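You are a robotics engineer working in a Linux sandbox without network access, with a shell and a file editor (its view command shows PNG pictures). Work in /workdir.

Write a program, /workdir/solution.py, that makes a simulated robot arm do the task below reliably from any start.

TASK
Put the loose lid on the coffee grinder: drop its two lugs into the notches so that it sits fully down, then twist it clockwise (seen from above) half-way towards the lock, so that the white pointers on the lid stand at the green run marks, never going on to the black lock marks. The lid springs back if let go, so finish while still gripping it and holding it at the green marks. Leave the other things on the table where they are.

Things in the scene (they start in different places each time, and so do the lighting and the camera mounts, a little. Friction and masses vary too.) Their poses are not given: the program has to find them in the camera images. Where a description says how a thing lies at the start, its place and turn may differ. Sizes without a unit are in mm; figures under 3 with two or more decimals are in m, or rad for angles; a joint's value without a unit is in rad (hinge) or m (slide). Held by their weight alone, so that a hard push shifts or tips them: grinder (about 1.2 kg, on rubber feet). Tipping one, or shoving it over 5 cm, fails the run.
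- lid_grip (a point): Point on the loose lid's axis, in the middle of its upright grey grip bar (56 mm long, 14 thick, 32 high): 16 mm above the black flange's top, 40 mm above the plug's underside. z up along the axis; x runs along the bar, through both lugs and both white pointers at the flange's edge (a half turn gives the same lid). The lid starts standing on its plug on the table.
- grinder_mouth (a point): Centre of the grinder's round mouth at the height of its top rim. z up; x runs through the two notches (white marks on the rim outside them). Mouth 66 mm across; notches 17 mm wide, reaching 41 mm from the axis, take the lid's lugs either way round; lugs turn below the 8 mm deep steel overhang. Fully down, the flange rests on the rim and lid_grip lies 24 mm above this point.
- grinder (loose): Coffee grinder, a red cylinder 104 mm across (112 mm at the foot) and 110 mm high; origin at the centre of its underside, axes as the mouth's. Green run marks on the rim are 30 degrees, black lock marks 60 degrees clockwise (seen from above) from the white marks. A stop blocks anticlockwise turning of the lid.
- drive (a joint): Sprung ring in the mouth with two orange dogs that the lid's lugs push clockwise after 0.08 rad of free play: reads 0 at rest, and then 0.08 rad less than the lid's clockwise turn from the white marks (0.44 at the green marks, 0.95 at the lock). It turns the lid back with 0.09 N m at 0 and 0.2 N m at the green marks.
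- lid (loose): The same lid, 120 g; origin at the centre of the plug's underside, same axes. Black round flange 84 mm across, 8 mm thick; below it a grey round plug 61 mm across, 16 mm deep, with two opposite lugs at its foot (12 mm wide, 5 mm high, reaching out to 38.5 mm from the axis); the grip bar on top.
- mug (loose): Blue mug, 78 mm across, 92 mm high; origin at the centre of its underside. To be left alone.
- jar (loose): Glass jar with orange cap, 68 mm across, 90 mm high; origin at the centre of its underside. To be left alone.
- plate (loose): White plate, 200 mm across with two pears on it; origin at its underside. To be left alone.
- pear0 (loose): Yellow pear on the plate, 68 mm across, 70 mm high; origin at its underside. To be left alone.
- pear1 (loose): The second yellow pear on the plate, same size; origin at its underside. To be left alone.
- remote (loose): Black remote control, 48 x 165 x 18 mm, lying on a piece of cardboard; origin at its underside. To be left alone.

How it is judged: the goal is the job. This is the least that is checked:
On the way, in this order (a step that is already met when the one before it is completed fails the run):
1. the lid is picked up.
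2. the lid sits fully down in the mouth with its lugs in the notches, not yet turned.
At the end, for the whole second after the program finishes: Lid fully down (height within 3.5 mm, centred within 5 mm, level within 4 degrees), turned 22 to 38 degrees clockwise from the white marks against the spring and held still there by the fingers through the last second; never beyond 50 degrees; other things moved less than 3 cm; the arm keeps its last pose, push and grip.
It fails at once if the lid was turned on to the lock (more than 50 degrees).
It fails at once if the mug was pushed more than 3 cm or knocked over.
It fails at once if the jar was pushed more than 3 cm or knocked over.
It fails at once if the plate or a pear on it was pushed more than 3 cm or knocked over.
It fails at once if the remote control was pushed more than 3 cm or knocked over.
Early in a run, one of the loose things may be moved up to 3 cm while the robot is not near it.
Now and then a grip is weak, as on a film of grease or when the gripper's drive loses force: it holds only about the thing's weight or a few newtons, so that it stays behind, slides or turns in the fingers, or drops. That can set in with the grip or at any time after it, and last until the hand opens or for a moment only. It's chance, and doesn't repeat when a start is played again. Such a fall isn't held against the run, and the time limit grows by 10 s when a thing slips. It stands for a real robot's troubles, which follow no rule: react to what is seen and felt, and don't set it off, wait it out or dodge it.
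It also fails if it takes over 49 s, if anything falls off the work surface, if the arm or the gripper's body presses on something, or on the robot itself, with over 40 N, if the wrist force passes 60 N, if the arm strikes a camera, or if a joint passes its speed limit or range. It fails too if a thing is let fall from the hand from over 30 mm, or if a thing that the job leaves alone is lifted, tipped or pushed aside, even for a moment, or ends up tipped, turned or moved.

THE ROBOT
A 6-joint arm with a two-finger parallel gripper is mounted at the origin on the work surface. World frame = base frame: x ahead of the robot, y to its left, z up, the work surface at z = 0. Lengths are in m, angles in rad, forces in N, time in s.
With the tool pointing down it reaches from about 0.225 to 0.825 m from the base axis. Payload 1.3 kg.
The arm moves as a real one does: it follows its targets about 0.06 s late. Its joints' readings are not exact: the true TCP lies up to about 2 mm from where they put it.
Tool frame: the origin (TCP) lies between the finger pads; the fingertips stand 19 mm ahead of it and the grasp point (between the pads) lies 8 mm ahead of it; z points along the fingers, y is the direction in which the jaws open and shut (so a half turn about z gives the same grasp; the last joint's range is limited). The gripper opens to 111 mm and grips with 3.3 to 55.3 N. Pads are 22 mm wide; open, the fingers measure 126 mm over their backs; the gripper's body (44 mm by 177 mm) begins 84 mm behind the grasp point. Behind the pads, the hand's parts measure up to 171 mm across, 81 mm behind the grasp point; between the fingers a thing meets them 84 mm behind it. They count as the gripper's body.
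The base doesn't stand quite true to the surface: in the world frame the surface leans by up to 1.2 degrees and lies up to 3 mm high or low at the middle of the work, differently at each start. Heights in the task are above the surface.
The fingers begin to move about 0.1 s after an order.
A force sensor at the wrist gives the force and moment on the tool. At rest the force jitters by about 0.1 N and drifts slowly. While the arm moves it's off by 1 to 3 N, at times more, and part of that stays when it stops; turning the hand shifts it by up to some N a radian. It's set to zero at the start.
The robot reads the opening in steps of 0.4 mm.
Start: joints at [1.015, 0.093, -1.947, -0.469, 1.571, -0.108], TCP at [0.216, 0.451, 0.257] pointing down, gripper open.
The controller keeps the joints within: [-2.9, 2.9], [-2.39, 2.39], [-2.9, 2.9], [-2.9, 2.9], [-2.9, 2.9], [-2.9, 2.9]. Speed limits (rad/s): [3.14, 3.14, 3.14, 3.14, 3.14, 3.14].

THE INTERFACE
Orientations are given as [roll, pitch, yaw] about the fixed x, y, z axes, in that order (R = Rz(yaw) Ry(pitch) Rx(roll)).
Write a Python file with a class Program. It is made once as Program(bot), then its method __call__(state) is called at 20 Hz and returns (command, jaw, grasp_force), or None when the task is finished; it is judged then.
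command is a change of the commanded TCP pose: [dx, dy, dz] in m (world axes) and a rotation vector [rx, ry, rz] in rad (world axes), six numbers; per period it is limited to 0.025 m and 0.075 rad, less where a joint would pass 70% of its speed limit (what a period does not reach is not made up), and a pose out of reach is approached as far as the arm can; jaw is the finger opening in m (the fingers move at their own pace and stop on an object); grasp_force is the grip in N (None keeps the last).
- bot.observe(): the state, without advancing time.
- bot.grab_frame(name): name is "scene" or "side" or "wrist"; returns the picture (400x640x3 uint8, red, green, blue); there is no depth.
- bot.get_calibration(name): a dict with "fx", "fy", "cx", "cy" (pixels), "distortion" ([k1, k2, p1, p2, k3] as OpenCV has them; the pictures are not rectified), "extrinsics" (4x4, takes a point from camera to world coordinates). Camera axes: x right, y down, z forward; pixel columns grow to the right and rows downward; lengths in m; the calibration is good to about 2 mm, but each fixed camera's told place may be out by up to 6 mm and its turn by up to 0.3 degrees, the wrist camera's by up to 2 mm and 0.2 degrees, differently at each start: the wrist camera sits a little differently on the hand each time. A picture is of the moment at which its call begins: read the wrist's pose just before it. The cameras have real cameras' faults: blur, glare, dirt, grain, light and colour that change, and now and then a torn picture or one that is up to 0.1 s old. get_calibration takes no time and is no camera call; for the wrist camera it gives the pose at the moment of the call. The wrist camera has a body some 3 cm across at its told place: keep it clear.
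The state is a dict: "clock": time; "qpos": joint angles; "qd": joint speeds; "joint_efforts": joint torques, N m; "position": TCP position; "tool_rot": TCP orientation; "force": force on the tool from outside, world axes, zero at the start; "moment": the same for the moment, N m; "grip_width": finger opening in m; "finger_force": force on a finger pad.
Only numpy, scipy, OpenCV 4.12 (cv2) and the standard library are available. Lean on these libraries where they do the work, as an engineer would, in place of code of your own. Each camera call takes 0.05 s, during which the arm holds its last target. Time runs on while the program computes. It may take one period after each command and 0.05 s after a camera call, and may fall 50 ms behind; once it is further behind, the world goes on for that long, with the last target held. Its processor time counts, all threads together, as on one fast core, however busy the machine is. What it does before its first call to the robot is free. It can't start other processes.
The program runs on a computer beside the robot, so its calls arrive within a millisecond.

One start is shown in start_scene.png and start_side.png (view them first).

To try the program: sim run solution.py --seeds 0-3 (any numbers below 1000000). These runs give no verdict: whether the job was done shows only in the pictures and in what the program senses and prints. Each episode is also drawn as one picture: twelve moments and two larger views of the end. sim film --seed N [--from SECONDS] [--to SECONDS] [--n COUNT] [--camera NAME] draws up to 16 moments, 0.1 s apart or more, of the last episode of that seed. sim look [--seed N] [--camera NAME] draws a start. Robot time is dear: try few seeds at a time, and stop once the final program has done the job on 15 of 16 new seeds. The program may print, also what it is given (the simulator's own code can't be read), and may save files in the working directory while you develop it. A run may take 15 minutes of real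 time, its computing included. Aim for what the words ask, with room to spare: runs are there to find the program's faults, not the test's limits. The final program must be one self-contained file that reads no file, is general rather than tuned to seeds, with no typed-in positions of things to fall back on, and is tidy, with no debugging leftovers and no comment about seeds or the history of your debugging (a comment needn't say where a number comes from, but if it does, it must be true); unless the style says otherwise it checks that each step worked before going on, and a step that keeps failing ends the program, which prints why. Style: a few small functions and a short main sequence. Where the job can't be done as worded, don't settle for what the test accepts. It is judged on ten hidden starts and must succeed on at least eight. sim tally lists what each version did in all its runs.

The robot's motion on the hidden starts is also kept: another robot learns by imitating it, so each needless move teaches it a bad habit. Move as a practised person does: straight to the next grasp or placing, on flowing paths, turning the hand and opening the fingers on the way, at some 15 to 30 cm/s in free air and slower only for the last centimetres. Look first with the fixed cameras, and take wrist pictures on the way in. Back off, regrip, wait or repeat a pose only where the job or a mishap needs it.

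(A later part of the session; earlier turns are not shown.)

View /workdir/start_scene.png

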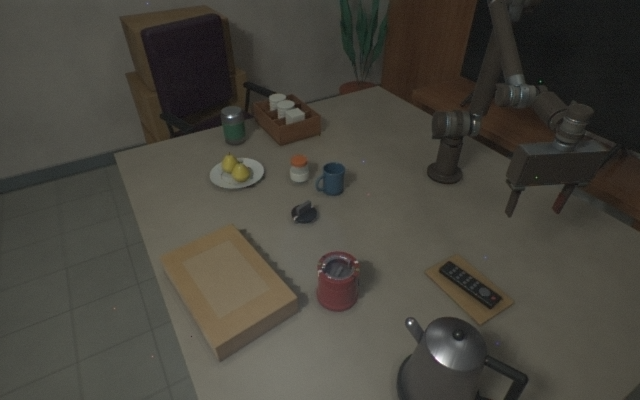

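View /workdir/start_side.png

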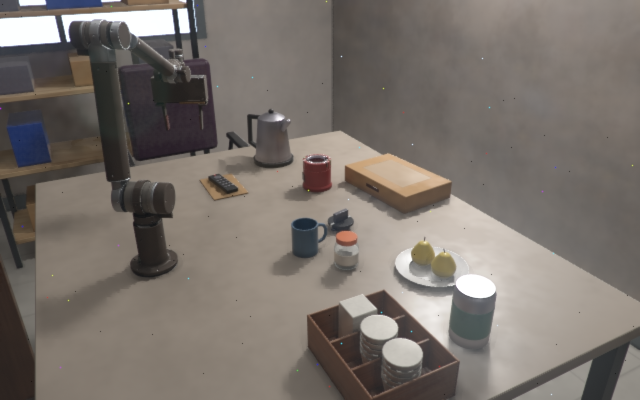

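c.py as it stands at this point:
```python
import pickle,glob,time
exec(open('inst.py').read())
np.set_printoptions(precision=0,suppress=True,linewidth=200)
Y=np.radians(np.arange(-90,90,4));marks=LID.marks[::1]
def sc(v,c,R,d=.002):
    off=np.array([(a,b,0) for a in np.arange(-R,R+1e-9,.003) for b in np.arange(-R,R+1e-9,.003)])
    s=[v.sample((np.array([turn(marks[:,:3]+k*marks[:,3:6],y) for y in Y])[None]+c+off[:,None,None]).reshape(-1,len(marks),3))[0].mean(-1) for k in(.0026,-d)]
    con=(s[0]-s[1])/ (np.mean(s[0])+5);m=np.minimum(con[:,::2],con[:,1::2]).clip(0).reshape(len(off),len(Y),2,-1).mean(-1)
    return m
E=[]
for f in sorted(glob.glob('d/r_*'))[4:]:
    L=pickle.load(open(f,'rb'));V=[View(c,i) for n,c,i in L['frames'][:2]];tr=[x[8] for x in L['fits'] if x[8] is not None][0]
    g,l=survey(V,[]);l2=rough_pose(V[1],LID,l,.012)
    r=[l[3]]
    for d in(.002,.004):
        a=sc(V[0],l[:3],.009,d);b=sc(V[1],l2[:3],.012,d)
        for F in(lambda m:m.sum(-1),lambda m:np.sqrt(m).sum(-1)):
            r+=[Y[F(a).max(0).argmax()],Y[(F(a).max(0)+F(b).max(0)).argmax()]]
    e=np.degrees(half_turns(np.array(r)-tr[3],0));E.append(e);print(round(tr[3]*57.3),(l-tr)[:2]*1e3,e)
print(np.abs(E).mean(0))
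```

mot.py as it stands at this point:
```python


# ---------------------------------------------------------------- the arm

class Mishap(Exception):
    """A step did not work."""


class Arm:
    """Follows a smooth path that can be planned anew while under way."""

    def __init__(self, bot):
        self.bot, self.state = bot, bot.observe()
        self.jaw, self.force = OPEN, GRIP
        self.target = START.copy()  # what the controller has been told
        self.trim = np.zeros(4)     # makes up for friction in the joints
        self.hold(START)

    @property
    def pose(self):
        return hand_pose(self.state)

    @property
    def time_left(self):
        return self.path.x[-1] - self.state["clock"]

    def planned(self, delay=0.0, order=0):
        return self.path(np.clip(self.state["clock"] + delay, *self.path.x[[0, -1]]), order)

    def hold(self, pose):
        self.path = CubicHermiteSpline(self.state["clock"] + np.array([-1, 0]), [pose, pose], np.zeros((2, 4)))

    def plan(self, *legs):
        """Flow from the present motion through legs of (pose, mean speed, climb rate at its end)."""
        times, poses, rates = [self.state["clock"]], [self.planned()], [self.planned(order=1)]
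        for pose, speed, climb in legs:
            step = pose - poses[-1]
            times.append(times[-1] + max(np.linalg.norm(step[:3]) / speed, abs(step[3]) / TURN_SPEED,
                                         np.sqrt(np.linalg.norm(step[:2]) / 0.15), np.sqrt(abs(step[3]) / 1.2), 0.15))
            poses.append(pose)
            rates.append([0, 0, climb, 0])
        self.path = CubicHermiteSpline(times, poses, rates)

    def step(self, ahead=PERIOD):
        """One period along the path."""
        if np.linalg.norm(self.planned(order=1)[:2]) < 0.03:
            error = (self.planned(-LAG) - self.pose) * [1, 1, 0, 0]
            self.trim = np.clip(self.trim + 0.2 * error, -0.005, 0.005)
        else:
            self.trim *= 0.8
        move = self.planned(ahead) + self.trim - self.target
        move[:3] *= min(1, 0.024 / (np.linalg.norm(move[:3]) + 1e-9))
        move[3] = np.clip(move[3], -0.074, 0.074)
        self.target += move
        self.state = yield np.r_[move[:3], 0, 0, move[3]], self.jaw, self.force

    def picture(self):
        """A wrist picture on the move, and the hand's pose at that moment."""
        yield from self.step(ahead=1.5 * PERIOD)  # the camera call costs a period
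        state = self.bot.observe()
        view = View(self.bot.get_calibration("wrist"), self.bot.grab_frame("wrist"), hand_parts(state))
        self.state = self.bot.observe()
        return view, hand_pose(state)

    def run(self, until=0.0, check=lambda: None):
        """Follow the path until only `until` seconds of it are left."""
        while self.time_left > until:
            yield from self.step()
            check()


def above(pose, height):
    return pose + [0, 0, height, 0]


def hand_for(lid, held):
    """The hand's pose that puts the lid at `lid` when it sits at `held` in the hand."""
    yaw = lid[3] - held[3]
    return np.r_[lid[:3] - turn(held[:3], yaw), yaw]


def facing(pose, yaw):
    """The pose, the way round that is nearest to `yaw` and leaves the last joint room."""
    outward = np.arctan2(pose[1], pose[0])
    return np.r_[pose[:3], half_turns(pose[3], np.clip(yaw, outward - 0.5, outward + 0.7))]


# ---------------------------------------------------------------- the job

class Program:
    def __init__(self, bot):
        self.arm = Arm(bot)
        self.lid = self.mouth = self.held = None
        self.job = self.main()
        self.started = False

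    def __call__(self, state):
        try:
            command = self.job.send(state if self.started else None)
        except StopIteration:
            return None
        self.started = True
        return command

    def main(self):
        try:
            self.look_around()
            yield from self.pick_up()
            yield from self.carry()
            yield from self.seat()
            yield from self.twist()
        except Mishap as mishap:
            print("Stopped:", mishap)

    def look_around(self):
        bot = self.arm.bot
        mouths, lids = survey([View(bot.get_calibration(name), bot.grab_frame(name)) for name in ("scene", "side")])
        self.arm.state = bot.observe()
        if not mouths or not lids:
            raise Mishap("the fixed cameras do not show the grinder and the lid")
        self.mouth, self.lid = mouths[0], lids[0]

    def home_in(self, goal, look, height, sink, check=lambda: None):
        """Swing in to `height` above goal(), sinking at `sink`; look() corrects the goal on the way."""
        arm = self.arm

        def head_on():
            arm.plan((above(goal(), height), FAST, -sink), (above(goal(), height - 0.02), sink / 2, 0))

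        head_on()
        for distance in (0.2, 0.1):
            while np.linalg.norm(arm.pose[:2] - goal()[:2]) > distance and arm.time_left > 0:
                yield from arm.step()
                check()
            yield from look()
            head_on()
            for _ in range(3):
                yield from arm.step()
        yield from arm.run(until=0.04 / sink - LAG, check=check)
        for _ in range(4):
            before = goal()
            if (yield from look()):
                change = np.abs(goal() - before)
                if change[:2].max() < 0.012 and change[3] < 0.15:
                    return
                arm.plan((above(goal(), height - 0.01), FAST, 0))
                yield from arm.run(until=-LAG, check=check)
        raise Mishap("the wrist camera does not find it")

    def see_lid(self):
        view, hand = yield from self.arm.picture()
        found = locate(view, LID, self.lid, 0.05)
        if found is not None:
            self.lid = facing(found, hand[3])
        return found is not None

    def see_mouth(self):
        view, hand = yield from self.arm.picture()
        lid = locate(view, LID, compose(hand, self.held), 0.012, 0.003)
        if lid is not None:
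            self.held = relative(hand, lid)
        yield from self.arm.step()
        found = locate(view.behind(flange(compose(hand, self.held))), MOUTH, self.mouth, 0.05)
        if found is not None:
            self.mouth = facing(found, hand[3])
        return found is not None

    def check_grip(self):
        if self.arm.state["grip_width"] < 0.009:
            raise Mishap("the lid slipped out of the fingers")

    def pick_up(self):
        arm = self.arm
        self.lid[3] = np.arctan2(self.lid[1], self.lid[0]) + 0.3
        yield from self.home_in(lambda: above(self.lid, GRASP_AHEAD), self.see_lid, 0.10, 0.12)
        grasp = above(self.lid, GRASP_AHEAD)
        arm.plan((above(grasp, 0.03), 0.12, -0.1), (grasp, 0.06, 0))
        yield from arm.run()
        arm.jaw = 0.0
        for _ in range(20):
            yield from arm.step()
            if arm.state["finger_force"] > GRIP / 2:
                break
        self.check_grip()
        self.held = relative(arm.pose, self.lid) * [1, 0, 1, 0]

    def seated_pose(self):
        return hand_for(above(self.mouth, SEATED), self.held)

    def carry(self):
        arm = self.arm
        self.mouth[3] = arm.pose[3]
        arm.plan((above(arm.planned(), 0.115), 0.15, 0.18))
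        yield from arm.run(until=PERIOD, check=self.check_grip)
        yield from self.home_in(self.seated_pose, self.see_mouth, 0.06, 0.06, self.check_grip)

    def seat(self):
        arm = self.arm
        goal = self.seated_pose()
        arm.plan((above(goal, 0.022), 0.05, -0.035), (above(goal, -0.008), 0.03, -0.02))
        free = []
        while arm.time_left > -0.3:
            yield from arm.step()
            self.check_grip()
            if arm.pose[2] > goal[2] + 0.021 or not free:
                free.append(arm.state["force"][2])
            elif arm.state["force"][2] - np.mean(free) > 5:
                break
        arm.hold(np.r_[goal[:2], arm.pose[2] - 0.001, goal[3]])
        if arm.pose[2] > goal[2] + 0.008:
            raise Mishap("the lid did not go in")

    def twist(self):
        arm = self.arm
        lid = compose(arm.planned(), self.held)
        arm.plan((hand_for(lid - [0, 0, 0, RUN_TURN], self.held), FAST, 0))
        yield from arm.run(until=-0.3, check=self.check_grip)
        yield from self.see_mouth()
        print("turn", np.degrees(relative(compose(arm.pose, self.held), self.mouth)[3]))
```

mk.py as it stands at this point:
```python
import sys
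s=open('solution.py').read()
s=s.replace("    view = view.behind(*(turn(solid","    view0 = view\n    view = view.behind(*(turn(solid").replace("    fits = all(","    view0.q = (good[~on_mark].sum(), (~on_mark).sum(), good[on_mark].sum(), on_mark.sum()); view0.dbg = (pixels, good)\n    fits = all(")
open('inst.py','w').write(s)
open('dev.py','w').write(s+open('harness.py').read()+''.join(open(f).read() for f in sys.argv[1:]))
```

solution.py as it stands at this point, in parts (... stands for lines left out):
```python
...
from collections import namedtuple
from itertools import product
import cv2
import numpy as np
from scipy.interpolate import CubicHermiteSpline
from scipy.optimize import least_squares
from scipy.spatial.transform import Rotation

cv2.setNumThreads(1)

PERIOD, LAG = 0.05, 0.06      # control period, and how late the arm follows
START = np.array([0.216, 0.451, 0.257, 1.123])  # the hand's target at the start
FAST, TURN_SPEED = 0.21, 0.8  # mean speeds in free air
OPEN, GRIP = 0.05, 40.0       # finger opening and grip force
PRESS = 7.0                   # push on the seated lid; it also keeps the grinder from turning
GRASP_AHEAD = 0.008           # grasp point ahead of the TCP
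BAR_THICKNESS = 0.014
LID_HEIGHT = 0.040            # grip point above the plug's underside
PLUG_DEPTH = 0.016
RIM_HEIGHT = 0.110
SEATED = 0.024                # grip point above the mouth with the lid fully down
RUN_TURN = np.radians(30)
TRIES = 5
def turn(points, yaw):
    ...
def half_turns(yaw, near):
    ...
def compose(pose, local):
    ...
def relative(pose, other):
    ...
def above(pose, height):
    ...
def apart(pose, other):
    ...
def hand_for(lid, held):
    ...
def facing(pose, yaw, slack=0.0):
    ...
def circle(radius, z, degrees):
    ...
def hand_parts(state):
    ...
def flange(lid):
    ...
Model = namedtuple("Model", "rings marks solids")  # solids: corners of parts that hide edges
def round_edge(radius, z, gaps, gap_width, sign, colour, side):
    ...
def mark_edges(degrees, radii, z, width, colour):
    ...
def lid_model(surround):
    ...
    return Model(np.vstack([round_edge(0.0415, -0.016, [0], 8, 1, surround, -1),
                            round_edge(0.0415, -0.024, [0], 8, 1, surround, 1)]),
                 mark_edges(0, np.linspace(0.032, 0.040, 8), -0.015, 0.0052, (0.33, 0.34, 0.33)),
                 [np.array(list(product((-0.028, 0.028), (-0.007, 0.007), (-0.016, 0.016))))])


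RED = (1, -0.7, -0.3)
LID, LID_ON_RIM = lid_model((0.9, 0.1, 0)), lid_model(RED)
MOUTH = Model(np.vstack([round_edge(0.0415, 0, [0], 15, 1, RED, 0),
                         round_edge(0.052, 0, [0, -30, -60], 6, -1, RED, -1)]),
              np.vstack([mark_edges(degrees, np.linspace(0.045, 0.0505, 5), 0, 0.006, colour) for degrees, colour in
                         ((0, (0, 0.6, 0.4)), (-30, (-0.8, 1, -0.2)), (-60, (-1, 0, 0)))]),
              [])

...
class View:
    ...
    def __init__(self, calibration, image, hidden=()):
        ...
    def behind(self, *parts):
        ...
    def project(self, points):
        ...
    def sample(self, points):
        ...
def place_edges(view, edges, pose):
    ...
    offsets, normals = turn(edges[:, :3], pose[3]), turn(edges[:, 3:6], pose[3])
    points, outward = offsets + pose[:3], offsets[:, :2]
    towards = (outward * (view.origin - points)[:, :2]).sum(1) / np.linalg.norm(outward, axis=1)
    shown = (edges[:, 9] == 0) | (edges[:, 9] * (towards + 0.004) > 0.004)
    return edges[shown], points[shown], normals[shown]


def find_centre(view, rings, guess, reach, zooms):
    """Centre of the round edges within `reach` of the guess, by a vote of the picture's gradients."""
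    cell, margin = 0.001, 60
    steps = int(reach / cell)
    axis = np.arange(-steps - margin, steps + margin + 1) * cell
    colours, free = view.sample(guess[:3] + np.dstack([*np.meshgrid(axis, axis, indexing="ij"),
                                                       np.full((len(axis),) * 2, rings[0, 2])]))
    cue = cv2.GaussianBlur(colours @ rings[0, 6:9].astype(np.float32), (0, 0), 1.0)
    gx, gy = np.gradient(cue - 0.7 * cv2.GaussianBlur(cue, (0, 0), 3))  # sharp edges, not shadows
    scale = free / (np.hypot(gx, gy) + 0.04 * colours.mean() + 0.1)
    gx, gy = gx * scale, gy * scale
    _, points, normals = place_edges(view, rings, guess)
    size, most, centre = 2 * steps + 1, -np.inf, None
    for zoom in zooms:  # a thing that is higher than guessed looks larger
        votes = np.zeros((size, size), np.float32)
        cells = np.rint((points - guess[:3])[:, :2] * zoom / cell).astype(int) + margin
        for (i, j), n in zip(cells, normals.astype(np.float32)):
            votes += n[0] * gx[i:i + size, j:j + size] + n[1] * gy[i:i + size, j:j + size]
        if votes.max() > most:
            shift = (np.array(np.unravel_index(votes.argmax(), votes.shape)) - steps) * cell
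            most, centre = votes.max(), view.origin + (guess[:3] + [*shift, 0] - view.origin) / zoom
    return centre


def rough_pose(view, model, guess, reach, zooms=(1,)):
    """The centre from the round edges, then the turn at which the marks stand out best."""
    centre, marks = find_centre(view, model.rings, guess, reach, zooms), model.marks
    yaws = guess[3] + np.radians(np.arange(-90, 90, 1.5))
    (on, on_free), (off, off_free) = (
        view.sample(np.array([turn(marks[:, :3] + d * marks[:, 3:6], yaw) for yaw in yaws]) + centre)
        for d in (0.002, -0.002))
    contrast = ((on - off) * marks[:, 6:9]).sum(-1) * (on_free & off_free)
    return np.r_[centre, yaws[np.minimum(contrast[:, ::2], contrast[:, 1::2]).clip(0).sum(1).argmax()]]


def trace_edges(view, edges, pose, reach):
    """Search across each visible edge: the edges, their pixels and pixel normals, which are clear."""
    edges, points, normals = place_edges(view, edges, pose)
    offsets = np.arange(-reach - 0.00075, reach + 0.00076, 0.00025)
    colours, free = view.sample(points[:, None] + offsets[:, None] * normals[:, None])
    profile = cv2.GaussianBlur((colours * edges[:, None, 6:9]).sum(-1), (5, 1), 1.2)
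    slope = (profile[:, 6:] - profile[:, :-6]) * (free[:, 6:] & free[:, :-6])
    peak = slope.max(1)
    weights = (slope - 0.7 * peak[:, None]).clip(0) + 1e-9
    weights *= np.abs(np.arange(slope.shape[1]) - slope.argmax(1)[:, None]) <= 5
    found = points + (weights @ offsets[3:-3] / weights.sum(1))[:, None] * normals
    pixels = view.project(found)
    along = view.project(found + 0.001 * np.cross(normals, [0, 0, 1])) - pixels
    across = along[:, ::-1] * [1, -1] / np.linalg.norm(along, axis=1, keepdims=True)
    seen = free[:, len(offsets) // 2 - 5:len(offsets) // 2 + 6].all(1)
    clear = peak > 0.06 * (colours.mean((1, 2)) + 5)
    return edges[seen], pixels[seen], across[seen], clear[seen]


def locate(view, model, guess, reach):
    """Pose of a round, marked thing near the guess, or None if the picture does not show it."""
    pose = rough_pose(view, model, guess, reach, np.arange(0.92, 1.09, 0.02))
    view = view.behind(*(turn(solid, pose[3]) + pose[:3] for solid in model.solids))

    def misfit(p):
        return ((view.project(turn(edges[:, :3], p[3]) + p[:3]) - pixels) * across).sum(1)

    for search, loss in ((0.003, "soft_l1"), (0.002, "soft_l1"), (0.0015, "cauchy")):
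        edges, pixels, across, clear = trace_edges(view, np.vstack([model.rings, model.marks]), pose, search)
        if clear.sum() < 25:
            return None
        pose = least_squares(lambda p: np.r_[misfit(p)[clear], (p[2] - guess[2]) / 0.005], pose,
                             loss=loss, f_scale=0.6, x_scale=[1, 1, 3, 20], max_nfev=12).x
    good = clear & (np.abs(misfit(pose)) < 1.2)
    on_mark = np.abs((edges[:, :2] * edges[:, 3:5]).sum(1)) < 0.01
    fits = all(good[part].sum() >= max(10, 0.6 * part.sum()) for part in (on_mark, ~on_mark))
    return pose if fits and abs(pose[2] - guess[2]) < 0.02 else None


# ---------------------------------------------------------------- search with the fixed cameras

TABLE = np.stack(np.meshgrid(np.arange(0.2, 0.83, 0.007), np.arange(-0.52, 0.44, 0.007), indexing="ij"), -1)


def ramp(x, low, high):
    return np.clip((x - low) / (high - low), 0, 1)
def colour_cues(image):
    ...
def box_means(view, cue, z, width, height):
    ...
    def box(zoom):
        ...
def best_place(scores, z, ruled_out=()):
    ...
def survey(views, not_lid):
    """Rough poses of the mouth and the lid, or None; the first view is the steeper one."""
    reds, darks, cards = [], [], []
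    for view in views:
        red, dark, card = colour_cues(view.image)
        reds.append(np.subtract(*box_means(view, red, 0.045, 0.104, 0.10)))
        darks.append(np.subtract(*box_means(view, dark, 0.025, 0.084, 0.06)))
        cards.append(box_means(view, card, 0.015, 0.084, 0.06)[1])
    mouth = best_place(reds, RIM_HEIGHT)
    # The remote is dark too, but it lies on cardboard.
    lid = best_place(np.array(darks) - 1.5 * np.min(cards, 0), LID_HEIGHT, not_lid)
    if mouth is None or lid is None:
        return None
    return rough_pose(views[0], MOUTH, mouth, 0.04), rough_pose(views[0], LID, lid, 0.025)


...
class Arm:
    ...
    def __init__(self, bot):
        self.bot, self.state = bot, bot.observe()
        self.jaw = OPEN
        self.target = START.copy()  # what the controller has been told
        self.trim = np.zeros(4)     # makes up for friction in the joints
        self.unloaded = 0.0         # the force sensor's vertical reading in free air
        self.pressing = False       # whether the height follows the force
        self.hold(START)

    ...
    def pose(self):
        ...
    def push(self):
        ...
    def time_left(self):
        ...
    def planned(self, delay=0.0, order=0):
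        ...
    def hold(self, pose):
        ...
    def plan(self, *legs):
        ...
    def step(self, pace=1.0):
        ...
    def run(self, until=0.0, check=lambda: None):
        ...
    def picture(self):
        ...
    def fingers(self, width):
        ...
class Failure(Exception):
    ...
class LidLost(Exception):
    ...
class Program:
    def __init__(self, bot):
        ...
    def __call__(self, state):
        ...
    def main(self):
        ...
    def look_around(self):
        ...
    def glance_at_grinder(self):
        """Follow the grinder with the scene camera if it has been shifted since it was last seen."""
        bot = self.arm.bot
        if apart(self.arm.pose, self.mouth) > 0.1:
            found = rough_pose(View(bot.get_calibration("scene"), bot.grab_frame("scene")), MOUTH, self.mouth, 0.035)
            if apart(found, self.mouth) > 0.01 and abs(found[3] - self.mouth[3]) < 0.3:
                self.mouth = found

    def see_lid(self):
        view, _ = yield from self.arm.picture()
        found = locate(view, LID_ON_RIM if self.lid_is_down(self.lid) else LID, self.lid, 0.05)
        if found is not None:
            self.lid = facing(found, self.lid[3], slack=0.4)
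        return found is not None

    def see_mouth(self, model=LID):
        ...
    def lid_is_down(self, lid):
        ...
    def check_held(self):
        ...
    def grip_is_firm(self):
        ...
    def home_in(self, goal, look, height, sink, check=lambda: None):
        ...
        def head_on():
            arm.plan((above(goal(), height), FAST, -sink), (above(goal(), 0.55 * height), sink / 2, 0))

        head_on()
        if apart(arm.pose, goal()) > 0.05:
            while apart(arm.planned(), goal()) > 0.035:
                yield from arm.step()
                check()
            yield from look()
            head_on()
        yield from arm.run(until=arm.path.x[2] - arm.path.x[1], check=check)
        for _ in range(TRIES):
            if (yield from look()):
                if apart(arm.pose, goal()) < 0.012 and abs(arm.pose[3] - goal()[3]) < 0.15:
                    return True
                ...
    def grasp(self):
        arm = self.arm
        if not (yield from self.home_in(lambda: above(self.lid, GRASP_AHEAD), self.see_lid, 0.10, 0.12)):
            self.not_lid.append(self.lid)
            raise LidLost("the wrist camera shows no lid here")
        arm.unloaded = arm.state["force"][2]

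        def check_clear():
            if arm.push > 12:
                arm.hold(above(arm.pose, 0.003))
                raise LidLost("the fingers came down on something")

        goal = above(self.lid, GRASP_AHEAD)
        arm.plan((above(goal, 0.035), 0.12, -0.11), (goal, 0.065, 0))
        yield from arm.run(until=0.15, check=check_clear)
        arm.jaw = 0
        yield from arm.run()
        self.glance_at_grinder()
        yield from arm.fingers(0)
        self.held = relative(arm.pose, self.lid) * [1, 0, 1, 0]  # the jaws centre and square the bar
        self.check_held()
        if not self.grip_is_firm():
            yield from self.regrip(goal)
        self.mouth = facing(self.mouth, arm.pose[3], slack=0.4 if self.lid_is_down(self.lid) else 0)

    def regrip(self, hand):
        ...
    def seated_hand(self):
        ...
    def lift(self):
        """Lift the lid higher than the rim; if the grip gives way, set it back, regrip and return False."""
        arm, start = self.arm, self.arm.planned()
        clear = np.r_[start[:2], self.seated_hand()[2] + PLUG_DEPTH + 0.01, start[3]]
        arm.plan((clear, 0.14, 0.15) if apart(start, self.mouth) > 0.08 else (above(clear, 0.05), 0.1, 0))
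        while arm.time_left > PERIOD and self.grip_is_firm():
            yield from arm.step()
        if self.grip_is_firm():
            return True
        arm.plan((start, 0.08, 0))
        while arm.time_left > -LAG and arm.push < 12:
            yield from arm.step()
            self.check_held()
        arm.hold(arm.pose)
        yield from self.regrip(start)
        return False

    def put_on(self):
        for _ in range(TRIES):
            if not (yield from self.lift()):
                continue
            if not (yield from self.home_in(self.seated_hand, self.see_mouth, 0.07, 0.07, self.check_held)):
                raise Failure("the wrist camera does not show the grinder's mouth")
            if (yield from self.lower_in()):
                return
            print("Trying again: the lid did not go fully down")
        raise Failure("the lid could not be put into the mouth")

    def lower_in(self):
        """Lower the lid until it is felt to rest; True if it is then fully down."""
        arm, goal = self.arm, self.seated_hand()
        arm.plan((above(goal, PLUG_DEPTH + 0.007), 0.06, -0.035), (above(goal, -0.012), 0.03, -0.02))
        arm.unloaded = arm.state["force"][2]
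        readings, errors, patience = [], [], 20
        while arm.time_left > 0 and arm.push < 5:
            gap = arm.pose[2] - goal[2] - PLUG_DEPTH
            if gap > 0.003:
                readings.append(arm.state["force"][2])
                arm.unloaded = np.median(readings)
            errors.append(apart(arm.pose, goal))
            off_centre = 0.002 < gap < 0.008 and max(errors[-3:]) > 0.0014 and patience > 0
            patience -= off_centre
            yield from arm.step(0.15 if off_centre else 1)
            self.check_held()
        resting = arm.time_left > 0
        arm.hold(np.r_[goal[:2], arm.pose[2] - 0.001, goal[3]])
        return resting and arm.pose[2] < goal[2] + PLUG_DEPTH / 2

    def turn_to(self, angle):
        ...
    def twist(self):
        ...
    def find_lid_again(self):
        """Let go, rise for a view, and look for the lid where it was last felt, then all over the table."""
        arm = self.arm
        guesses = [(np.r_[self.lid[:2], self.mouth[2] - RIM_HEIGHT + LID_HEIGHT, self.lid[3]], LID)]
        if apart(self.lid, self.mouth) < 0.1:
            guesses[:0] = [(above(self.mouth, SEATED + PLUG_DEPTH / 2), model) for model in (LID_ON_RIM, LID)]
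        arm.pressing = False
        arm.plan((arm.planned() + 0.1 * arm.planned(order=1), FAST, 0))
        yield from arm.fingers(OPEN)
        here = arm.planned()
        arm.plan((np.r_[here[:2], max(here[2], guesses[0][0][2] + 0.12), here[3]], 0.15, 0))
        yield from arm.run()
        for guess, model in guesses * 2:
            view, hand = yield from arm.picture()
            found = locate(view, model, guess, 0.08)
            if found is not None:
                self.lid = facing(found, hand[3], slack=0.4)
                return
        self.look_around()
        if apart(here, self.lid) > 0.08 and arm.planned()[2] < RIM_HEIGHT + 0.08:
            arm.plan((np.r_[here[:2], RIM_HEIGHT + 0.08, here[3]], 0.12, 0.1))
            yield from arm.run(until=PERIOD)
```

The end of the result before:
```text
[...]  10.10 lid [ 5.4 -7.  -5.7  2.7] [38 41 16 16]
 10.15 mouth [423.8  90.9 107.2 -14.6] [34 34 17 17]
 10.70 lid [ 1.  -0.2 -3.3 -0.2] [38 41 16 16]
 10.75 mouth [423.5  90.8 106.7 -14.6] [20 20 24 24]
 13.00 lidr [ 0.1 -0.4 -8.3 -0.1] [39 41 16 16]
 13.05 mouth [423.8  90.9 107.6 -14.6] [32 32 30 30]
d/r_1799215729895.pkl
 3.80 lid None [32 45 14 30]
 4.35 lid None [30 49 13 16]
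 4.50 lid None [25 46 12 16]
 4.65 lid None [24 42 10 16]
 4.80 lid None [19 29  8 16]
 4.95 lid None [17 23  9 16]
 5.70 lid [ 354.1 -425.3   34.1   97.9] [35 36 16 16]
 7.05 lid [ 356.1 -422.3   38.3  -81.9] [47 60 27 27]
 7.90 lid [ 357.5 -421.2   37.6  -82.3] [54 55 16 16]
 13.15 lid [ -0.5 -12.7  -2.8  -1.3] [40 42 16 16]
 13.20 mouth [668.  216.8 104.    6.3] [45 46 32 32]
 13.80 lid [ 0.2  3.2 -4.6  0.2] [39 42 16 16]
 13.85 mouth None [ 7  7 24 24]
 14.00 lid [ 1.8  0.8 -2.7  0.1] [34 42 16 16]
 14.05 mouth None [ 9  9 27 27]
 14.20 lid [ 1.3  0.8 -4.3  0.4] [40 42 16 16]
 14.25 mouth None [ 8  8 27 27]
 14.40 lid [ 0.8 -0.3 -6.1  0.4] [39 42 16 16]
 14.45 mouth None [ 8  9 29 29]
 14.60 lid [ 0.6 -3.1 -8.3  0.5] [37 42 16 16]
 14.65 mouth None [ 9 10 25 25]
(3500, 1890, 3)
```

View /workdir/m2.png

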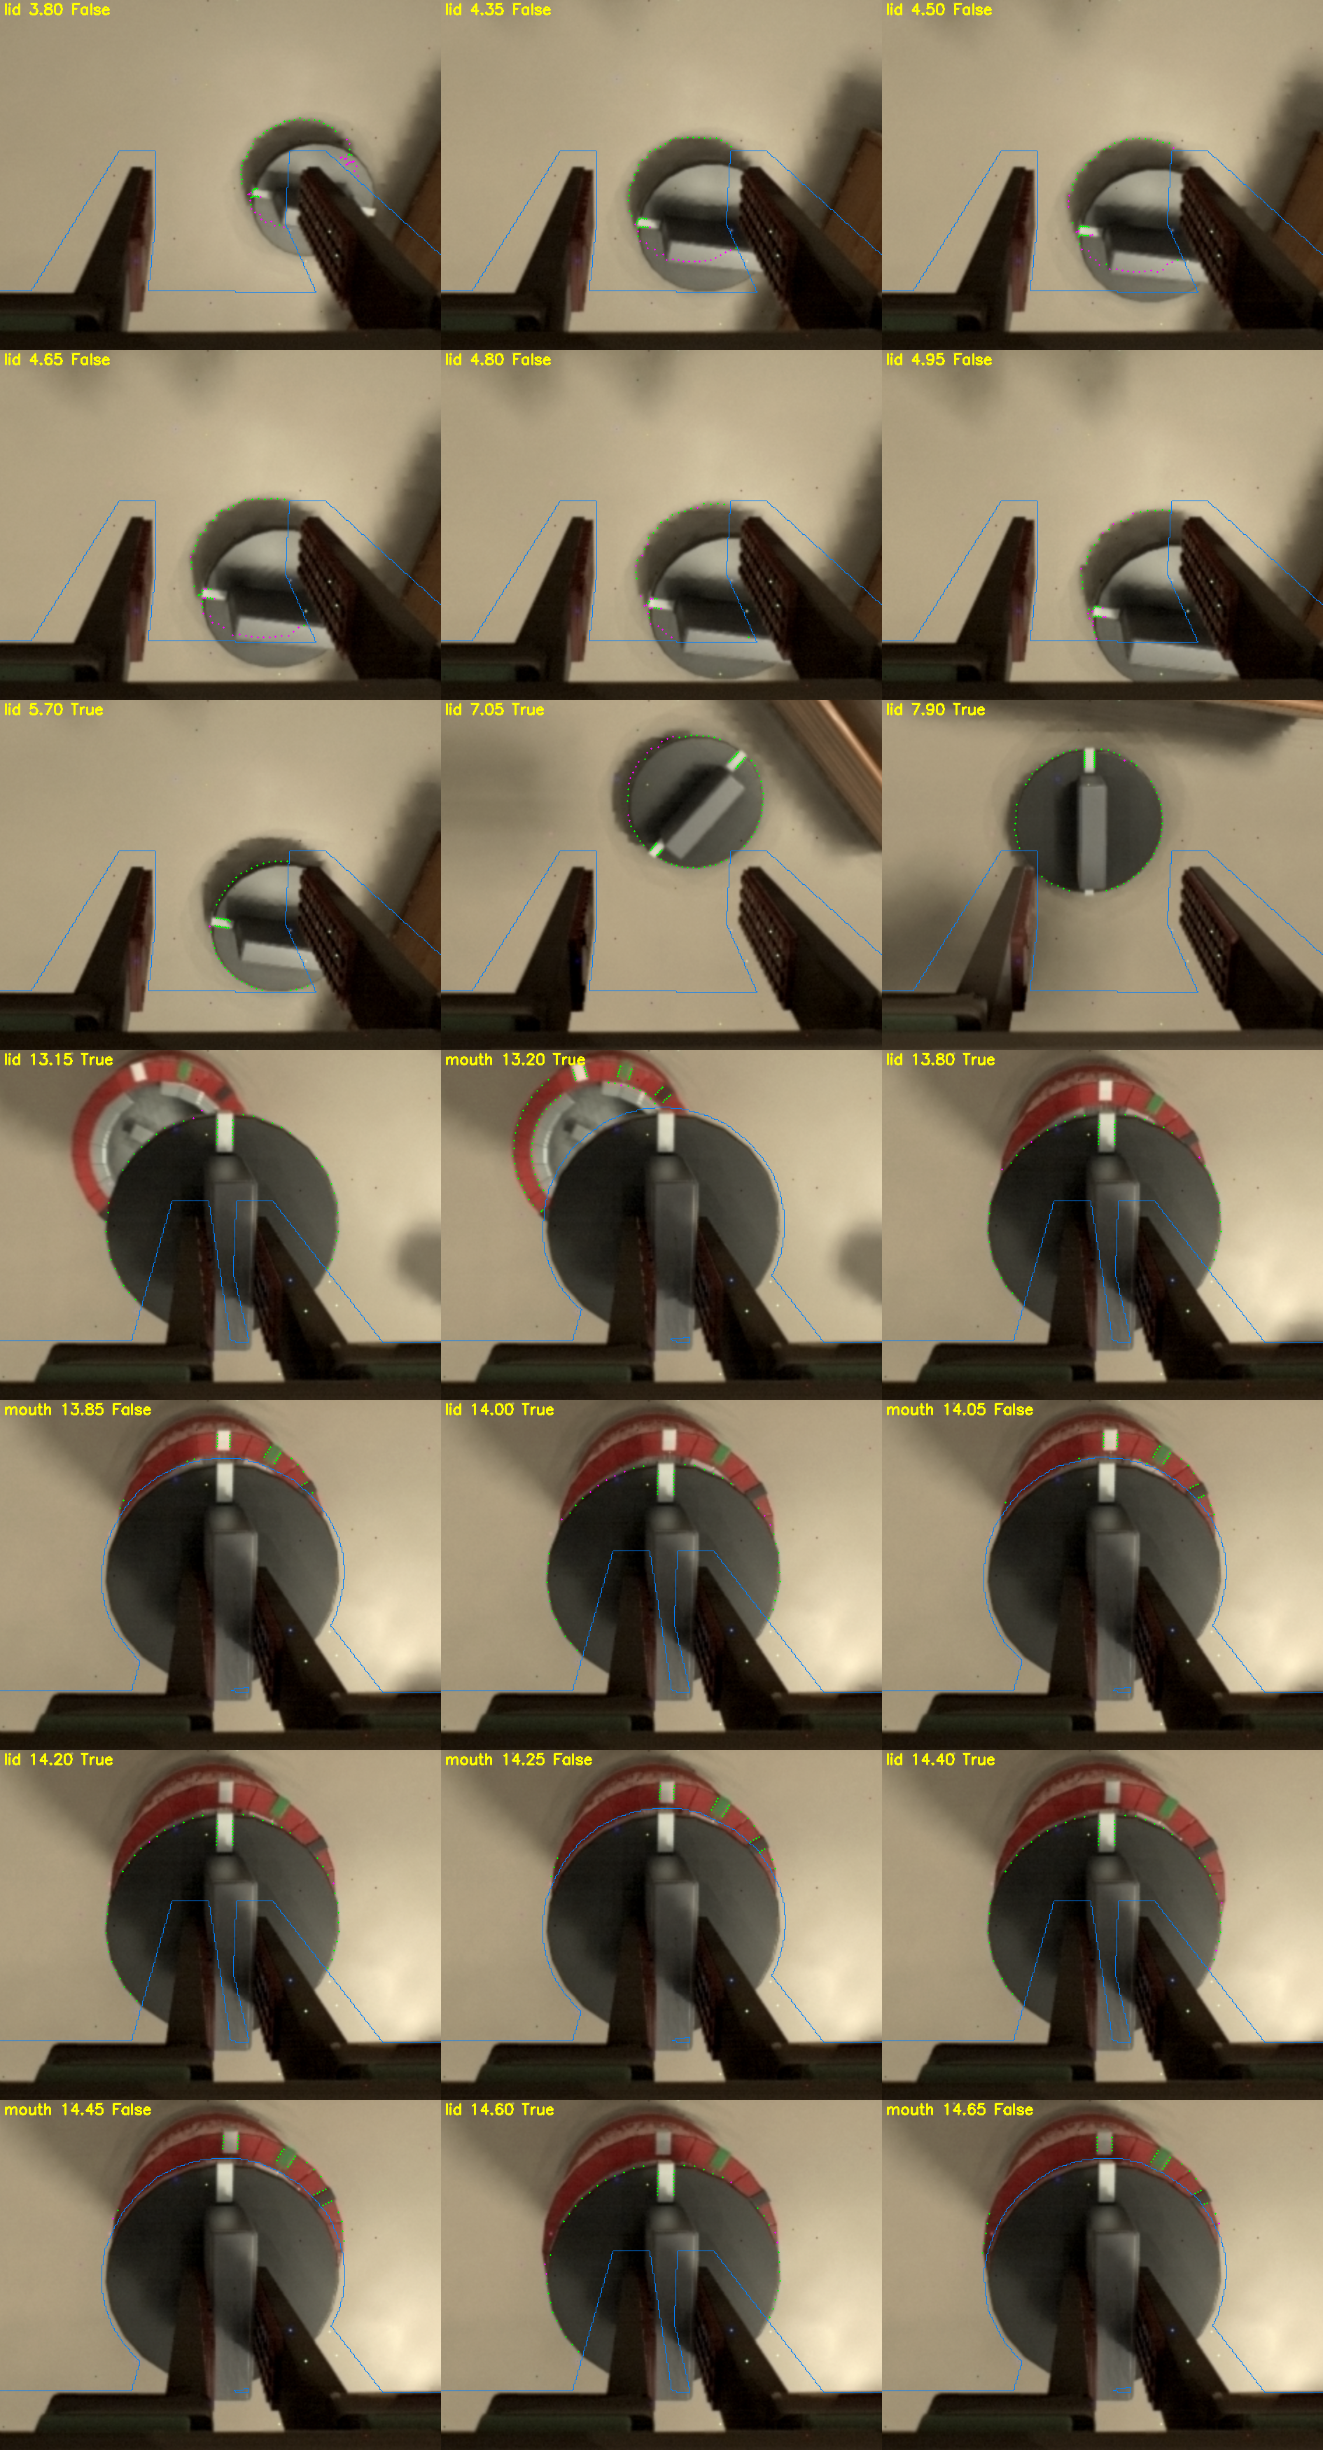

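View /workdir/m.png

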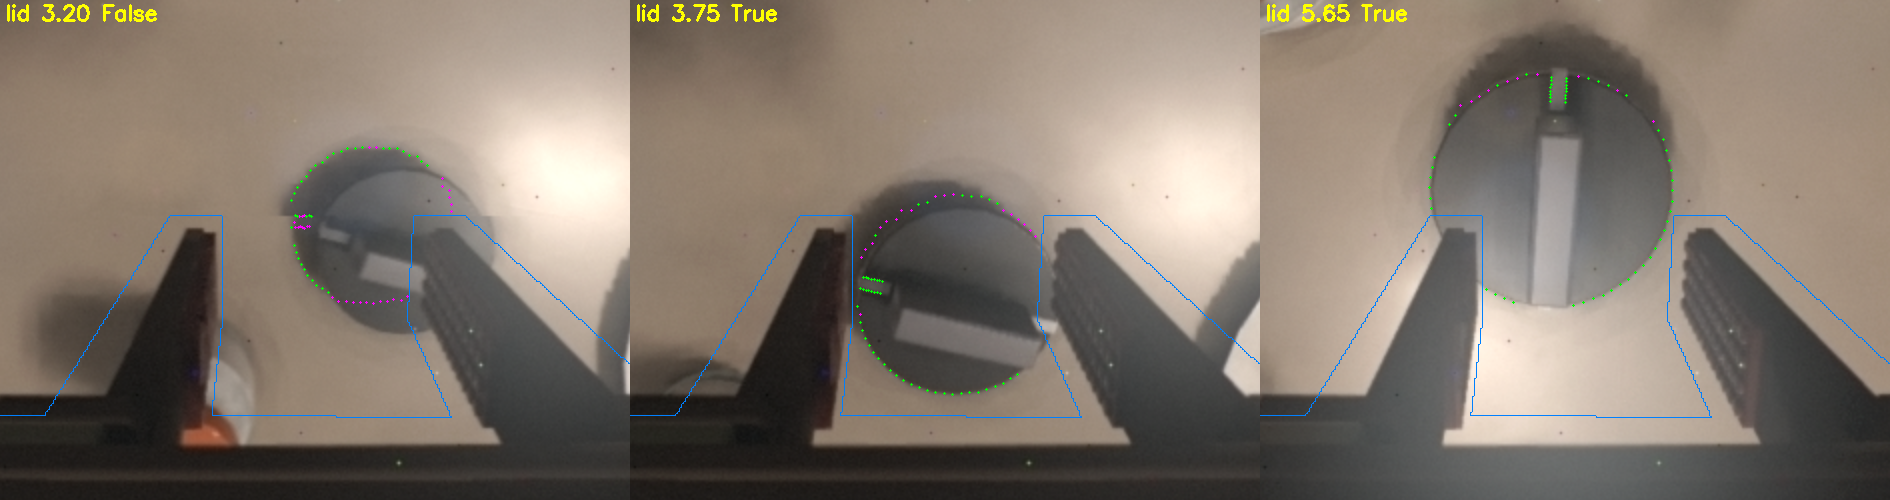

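```bash
cd /workdir; cp inst.py inst_old.py; python3 - <<'E'
s=open('solution.py').read()
def rep(a,b):
    global s
    assert s.count(a)==1,a
    s=s.replace(a,b)
a=s.index("    _, points, normals = place_edges(view, rings, guess)");b=s.index("def rough_pose")
s=s[:a]+'''    _, points, normals = place_edges(view, rings, guess)
    size, pad = 2 * steps + 1, 6
    votes = np.zeros((len(zooms), size, size), np.float32)
    for offset, normal in zip((points - guess[:3])[:, :2] / cell, normals.astype(np.float32)):
        i, j = corner = np.rint(offset).astype(int) + margin - pad
        window = np.s_[i:i + size + 2 * pad, j:j + size + 2 * pad]
        support = normal[0] * gx[window] + normal[1] * gy[window]
        support *= np.where(support > 0, support, 0.7 * support)  # glare can reverse an edge's contrast
        for tally, zoom in zip(votes, zooms):  # a thing that is higher than guessed looks larger
            i, j = np.rint(offset * zoom).astype(int) + margin - corner
            tally += support[i:i + size, j:j + size]
    k, i, j = np.unravel_index(votes.argmax(), votes.shape)
    return view.origin + (guess[:3] + np.array([i - steps, j - steps, 0]) * cell - view.origin) / zooms[k]


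'''+s[b:]
rep("max(10, 0.6 * part.sum()) for part in (on_mark, ~on_mark))","max(least, 0.6 * part.sum()) for part, least in ((on_mark, 10), (~on_mark, 6)))")
rep("(p[2] - guess[2]) / 0.005","(p[2] - guess[2]) / 0.004")
open('solution.py','w').write(s)
E
python3 mk.py q.py; cat > cmp.py <<'E'
import pickle,glob,sys,time,numpy as np
A={};B={};exec(open('inst_old.py').read(),A);exec(open('inst.py').read(),B)
np.set_printoptions(precision=1,suppress=True,linewidth=200);S=np.array([1e3,1e3,1e3,57.3]);n0=[0,0,0];T=[0,0]
for f in sorted(glob.glob('d/r_*'))[4:]:
    for t,n,cal,im,hid,g,aa,k,r0,h in pickle.load(open(f,'rb'))['fits']:
        R=[];Q=[]
        for i,M in enumerate((A,B)):
            v=M['View'](cal,im,hid);t0=time.process_time();R.append(M['locate'](v,M[dict(lid='LID',mouth='MOUTH',lidr='LID_ON_RIM')[n]],g,aa[0]));Q.append(np.array(getattr(v,'q',0)));T[i]+=time.process_time()-t0;n0[i]+=R[-1] is None
        n0[2]+=1
        if R[0] is None or R[1] is None or (np.abs(R[0]-R[1])*S>[1,1,2,.7]).any(): print(f[-8:-4],'%.2f'%t,n,*[x for r,q in zip(R,Q) for x in (None if r is None else r*S,q)])
print(n0,np.array(T)/n0[2]*1e3)
E
python3 cmp.py; python3 c.py | tail -14
```

```text
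4617 6.30 mouth None [21 31  9 10] None [20 30  8 10]
5040 8.90 lid None [22 64  2 16] None [25 64 11 22]
5040 9.05 lid None [27 65 12 25] None [15 62 10 19]
1730 9.10 lid None [40 44 16 16] None [40 44 16 16]
1730 10.75 lid None [44 45 16 16] None [44 45 16 16]
1730 12.45 lid None [43 45 16 16] None [43 45 16 16]
4203 12.15 lid None [41 44 16 16] None [41 44 16 16]
3419 3.20 lid None [33 53  5 16] None [34 53  5 16]
9895 3.80 lid None [32 45 14 30] None [32 47 13 28]
9895 4.35 lid None [30 49 13 16] None [30 48 11 16]
9895 4.50 lid None [25 46 12 16] None [26 46 13 16]
9895 4.65 lid None [24 42 10 16] None [24 43  9 16]
9895 4.80 lid None [19 29  8 16] None [19 29  8 16]
9895 4.95 lid None [17 23  9 16] None [17 23  9 16]
9895 13.85 mouth None [ 7  7 24 24] [666.2 211.3 108.1   5.4] [ 7  7 24 24]
9895 14.05 mouth None [ 9  9 27 27] [666.2 210.9 107.5   5.7] [ 9  9 28 28]
9895 14.25 mouth None [ 8  8 27 27] [666.2 210.8 108.2   6. ] [ 6  7 26 26]
9895 14.45 mouth None [ 8  9 29 29] [666.4 211.  108.6   5.8] [ 8  9 29 29]
9895 14.65 mouth None [ 9 10 25 25] [666.2 210.9 108.6   5.9] [ 8 10 25 25]
[19, 14, 262] [28.6 28.3]
89 [-5. 12.] [ 3. -3. -3.  1.  1. -3. -3.  1.  1.]
-40 [-5. -2.] [ -0.  -2. -14.  -2.   2.  -2.   2.  -2.   2.]
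89 [-5. 12.] [ 3. -3. -3.  1.  1. -3. -3.  1.  1.]
-39 [ 7. 11.] [21.  1.  1.  1.  1.  1.  1.  1.  1.]
-40 [-5. -2.] [ -0.  -2. -14.  -2.   2.  -2.   2.  -2.   2.]
18 [6. 5.] [-2. -0. -0. -0. -0. -0. -0. -0. -0.]
119 [21. 12.] [-0. -1. -1. -1. -1. -1. -1. -1. -1.]
82 [-4. -2.] [  1.   0. -16.  -8. -16. -16. -16.  -8.  -8.]
98 [37. 27.] [7. 0. 0. 0. 0. 0. 0. 0. 4.]
52 [3. 7.] [ 1.  6.  2. 10.  2. 14.  2. 10.  2.]
-7 [-10. -15.] [1. 1. 1. 1. 1. 1. 1. 1. 1.]
-34 [8. 5.] [19. -0. 12. -0. -0. -0. -0. -0. -0.]
45 [7. 4.] [ 0. -3.  1.  9.  9.  9.  9.  9.  9.]
[5. 3. 4. 4. 3. 4. 4. 3. 3.]
```

```bash
cd /workdir; python3 - <<'E'
s=open('solution.py').read()
def rep(a,b):
    global s
    assert s.count(a)==1,a
    s=s.replace(a,b)
rep('''def find_centre(view, rings, guess, reach, zooms):
    """Centre of the round edges within `reach` of the guess, by a vote of the picture's gradients."""''','''def find_centres(view, rings, guess, reach, zooms):
    """The three likeliest centres of the round edges within `reach`, by a vote of the picture's gradients."""''')
a=s.index("    k, i, j = np.unravel_index(votes.argmax()");b=s.index("def trace_edges")
s=s[:a]+'''    for _ in range(3):
        k, i, j = np.unravel_index(votes.argmax(), votes.shape)
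        yield view.origin + (guess[:3] + np.array([i - steps, j - steps, 0]) * cell - view.origin) / zooms[k]
        votes[:, max(i - 5, 0):i + 6, max(j - 5, 0):j + 6] = 0


def rough_poses(view, model, guess, reach, zooms=(1,)):
    """Each likely centre, with the turn at which the marks stand out best."""
    marks, yaws = model.marks, guess[3] + np.radians(np.arange(-90, 90, 1.5))
    probes = [np.array([turn(marks[:, :3] + d * marks[:, 3:6], yaw) for yaw in yaws]) for d in (0.002, -0.002)]
    for centre in find_centres(view, model.rings, guess, reach, zooms):
        (on, on_free), (off, off_free) = (view.sample(centre + points) for points in probes)
        contrast = ((on - off) * marks[:, 6:9]).sum(-1) * (on_free & off_free)
        yield np.r_[centre, yaws[np.minimum(contrast[:, ::2], contrast[:, 1::2]).clip(0).sum(1).argmax()]]


'''+s[b:]
a=s.index("def locate(");b=s.index("# ---------------------------------------------------------------- search with")
s=s[:a]+'''def fit_edges(view, model, pose, height):
    """Refine a pose at about this height; also gives the share of the visible edges that agree."""
    view = view.behind(*(turn(solid, pose[3]) + pose[:3] for solid in model.solids))

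    def misfit(p):
        return ((view.project(turn(edges[:, :3], p[3]) + p[:3]) - pixels) * across).sum(1)

    for search, loss in ((0.003, "soft_l1"), (0.002, "soft_l1"), (0.0015, "cauchy")):
        edges, pixels, across, clear = trace_edges(view, np.vstack([model.rings, model.marks]), pose, search)
        if clear.sum() < 25:
            return pose, 0.0
        pose = least_squares(lambda p: np.r_[misfit(p)[clear], (p[2] - height) / 0.004], pose,
                             loss=loss, f_scale=0.6, x_scale=[1, 1, 3, 20], max_nfev=12).x
    good = clear & (np.abs(misfit(pose)) < 1.2)
    on_mark = np.abs((edges[:, :2] * edges[:, 3:5]).sum(1)) < 0.01
    if good[on_mark].sum() < 10 or good[~on_mark].sum() < 6 or abs(pose[2] - height) > 0.02:
        return pose, 0.0
    return pose, min(good[on_mark].mean(), good[~on_mark].mean())


def locate(view, model, guess, reach):
    """Pose of a round, marked thing near the guess, or None if the picture does not show it."""
    best, best_share = None, 0.62
    for start in rough_poses(view, model, guess, reach, np.arange(0.92, 1.09, 0.02)):
        pose, share = fit_edges(view, model, start, guess[2])
        if share > best_share:
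            best, best_share = pose, share
        if share > 0.75:
            break
    return best


'''+s[b:]
rep("return rough_pose(views[0], MOUTH, mouth, 0.04), rough_pose(views[0], LID, lid, 0.025)","return next(rough_poses(views[0], MOUTH, mouth, 0.04)), next(rough_poses(views[0], LID, lid, 0.025))")
rep('''            found = rough_pose(View(bot.get_calibration("scene"), bot.grab_frame("scene")), MOUTH, self.mouth, 0.035)
''','''            view = View(bot.get_calibration("scene"), bot.grab_frame("scene"))
            found = next(rough_poses(view, MOUTH, self.mouth, 0.035))
''')
rep("OPEN, GRIP = 0.05, 40.0       # finger opening and grip force","WIDE, OPEN = 0.08, 0.05       # finger openings for looking past the fingers and for grasping\nGRIP = 40.0")
rep("self.jaw = OPEN","self.jaw = WIDE")
rep("yield from arm.fingers(OPEN)","yield from arm.fingers(OPEN)\n        arm.jaw = WIDE")
rep('''        arm.unloaded = arm.state["force"][2]

        def check_clear''','''        arm.jaw, arm.unloaded = OPEN, arm.state["force"][2]

        def check_clear''')
s=s.replace("0.55 * height","0.7 * height")
rep("self.see_mouth, 0.07, 0.07,","self.see_mouth, 0.08, 0.08,")
rep("(above(goal, PLUG_DEPTH + 0.007), 0.06, -0.035)","(above(goal, PLUG_DEPTH + 0.007), 0.065, -0.035)")
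rep("(above(clear, 0.05), 0.1, 0)","(above(clear, 0.06), 0.1, 0)")
open('solution.py','w').write(s)
E
cat > mk.py <<'E'
import sys
s=open('solution.py').read()
s=s.replace("    view = view.behind(*(turn(solid","    view0 = view\n    view = view.behind(*(turn(solid").replace("    if good[on_mark].sum() < 10","    view0.q = (good[~on_mark].sum(), (~on_mark).sum(), good[on_mark].sum(), on_mark.sum()); view0.dbg = (pixels, good)\n    if good[on_mark].sum() < 10")
open('inst.py','w').write(s)
open('dev.py','w').write(s+open('harness.py').read()+''.join(open(f).read() for f in sys.argv[1:]))
E
python3 mk.py q.py; python3 cmp.py
cat > c.py <<'E'
import pickle,glob
exec(open('inst.py').read())
np.set_printoptions(precision=0,suppress=True,linewidth=200);S=np.array([1e3,1e3,0,57.3])
for f in sorted(glob.glob('d/r_*'))[4:]:
    L=pickle.load(open(f,'rb'));V=[View(c,i) for n,c,i in L['frames'][:2]];g,l=survey(V,[])
    F=lambda n:[x[8] for x in L['fits'] if x[8] is not None and x[1]==n][0]
    g2=next(rough_poses(View(*L['frames'][2][1:]),MOUTH,g,.035)) if len(L['frames'])>2 else g
    print(f[-8:-4],relative(F('lid'),l)*S,relative(F('mouth'),g)*S,relative(F('mouth'),g2)*S)
E
python3 c.py
```

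```text
4617 6.30 mouth None [21 31  9 10] None [21 34 12 20]
4617 10.15 lidr [483.1 146.3 135.2 -57.8] [34 43 16 16] [483.6 144.8 137.2 -57. ] [34 44 14 14]
5040 8.90 lid None [22 64  2 16] None [26 65 14 29]
5040 9.05 lid None [27 65 12 25] None [19 66 14 29]
1730 9.10 lid None [40 44 16 16] None [19 43 16 16]
1730 10.75 lid None [44 45 16 16] None [17 43 15 16]
1730 12.45 lid None [43 45 16 16] None [16 44 14 16]
4203 12.15 lid None [41 44 16 16] None [15 44 14 16]
3419 3.20 lid None [33 53  5 16] None [24 45  1 22]
3419 3.75 lid [ 612.1 -155.2   39.7  118.8] [33 51 16 16] None [25 46  6 15]
9895 3.80 lid None [32 45 14 30] None [23 45 14 28]
9895 4.35 lid None [30 49 13 16] None [20 47 10 15]
9895 4.50 lid None [25 46 12 16] None [32 47  9 14]
9895 4.65 lid None [24 42 10 16] None [21 31  6 13]
9895 4.80 lid None [19 29  8 16] None [13 44  6 22]
9895 4.95 lid None [17 23  9 16] None [18 27 11 16]
9895 13.85 mouth None [ 7  7 24 24] [666.2 211.3 108.1   5.4] [ 7  7 24 24]
9895 14.05 mouth None [ 9  9 27 27] [666.2 210.9 107.5   5.7] [ 9  9 28 28]
9895 14.25 mouth None [ 8  8 27 27] [666.2 210.8 108.2   6. ] [ 6  7 26 26]
9895 14.45 mouth None [ 8  9 29 29] [666.4 211.  108.6   5.8] [ 8  9 29 29]
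9895 14.65 mouth None [ 9 10 25 25] [666.2 210.9 108.6   5.9] [ 8 10 25 25]
[19, 15, 262] [33.3 35.4]
3613 [10.  9.  0. -2.] [9. 1. 0. 1.] [9. 1. 0. 1.]
3680 [-2.  6.  0.  1.] [ -3. -12.  -0.   1.] [ -3. -12.  -0.   1.]
4519 [  5.  15.   0. -13.] [ 3.  1.  0. -1.] [ 3.  1.  0. -1.]
4617 [ 5. 23.  0. 11.] [  6. -19.  -0.   2.] [  6. -19.  -0.   2.]
5652 [-1.  0. -0. 13.] [-1. -7.  0.  2.] [-1. -7.  0.  1.]
7888 [-8. 21.  0. -2.] [ 1. -5. -0.  0.] [ 1. -6. -0.  2.]
8530 [10.  7. -0. 13.] [ 3. -3. -0.  2.] [ 4. -3. -0.  2.]
9106 [11. 14.  0. -3.] [-24. -21.  -0.  -0.] [-5. -6. -0.  1.]
4019 [7. 4. 0. 1.] [20. -1.  0.  1.] [2. 3. 0. 1.]
5058 [ -4. -14.   0.  -1.] [ 4. 10.  0.  1.] [ 4. 10.  0.  1.]
5895 [-13.  19.   0.   5.] [ 5. -0.  0.  2.] [ 4.  2.  0. -1.]
6026 [-10.   5.   0.   0.] [16.  3.  0. -4.] [ 7. -3.  0. 23.]
3917 [ 9. 14. -0.  2.] [ 2. -5.  0.  1.] [ 1. -4.  0. -1.]
5040 [ 2. -7. -0.  1.] [-19. -11.   0.   0.] [ 1. -0.  0.  2.]
1730 [12.  5.  0.  3.] [-1.  8.  0.  1.] [-1.  8.  0.  1.]
8910 [-2. -5. -0. -0.] [ 6. 15. -0.  0.] [-2.  1. -0.  0.]
4203 [12.  5.  0.  3.] [-1.  8.  0.  1.] [-1.  8.  0.  1.]
1868 [-2. 13.  0. 21.] [-2. -2. -0.  0.] [-3. -2. -0.  0.]
8138 [-2. -5. -0. -0.] [ 6. 15. -0.  0.] [-2.  1. -0.  0.]
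2674 [ 7.  3.  0. -2.] [-19. -14.   0.  -0.] [ 3. -1.  0. -0.]
3419 [  1. -24.   0.  -0.] [-0.  2.  0.  3.] [-2. -0.  0.  1.]
7527 [-3.  4.  0.  1.] [22. -0.  0.  1.] [ 1. -3.  0.  2.]
9895 [ 22. -40.   0.   7.] [ 1.  6.  0. 40.] [ 2.  6.  0. 39.]
0526 [7. 2. 0. 1.] [-1. 20. -0.  1.] [ 1. -1. -0.  1.]
1562 [ -8. -16.  -0.   1.] [-2.  9. -0.  0.] [-5. -7. -0. -1.]
3899 [ 3.  8.  0. 19.] [-7. 18. -0. -0.] [-0. -5. -0.  1.]
5512 [ 8. -3.  0.  0.] [8. 0. 0. 1.] [7. 1. 0. 1.]
```

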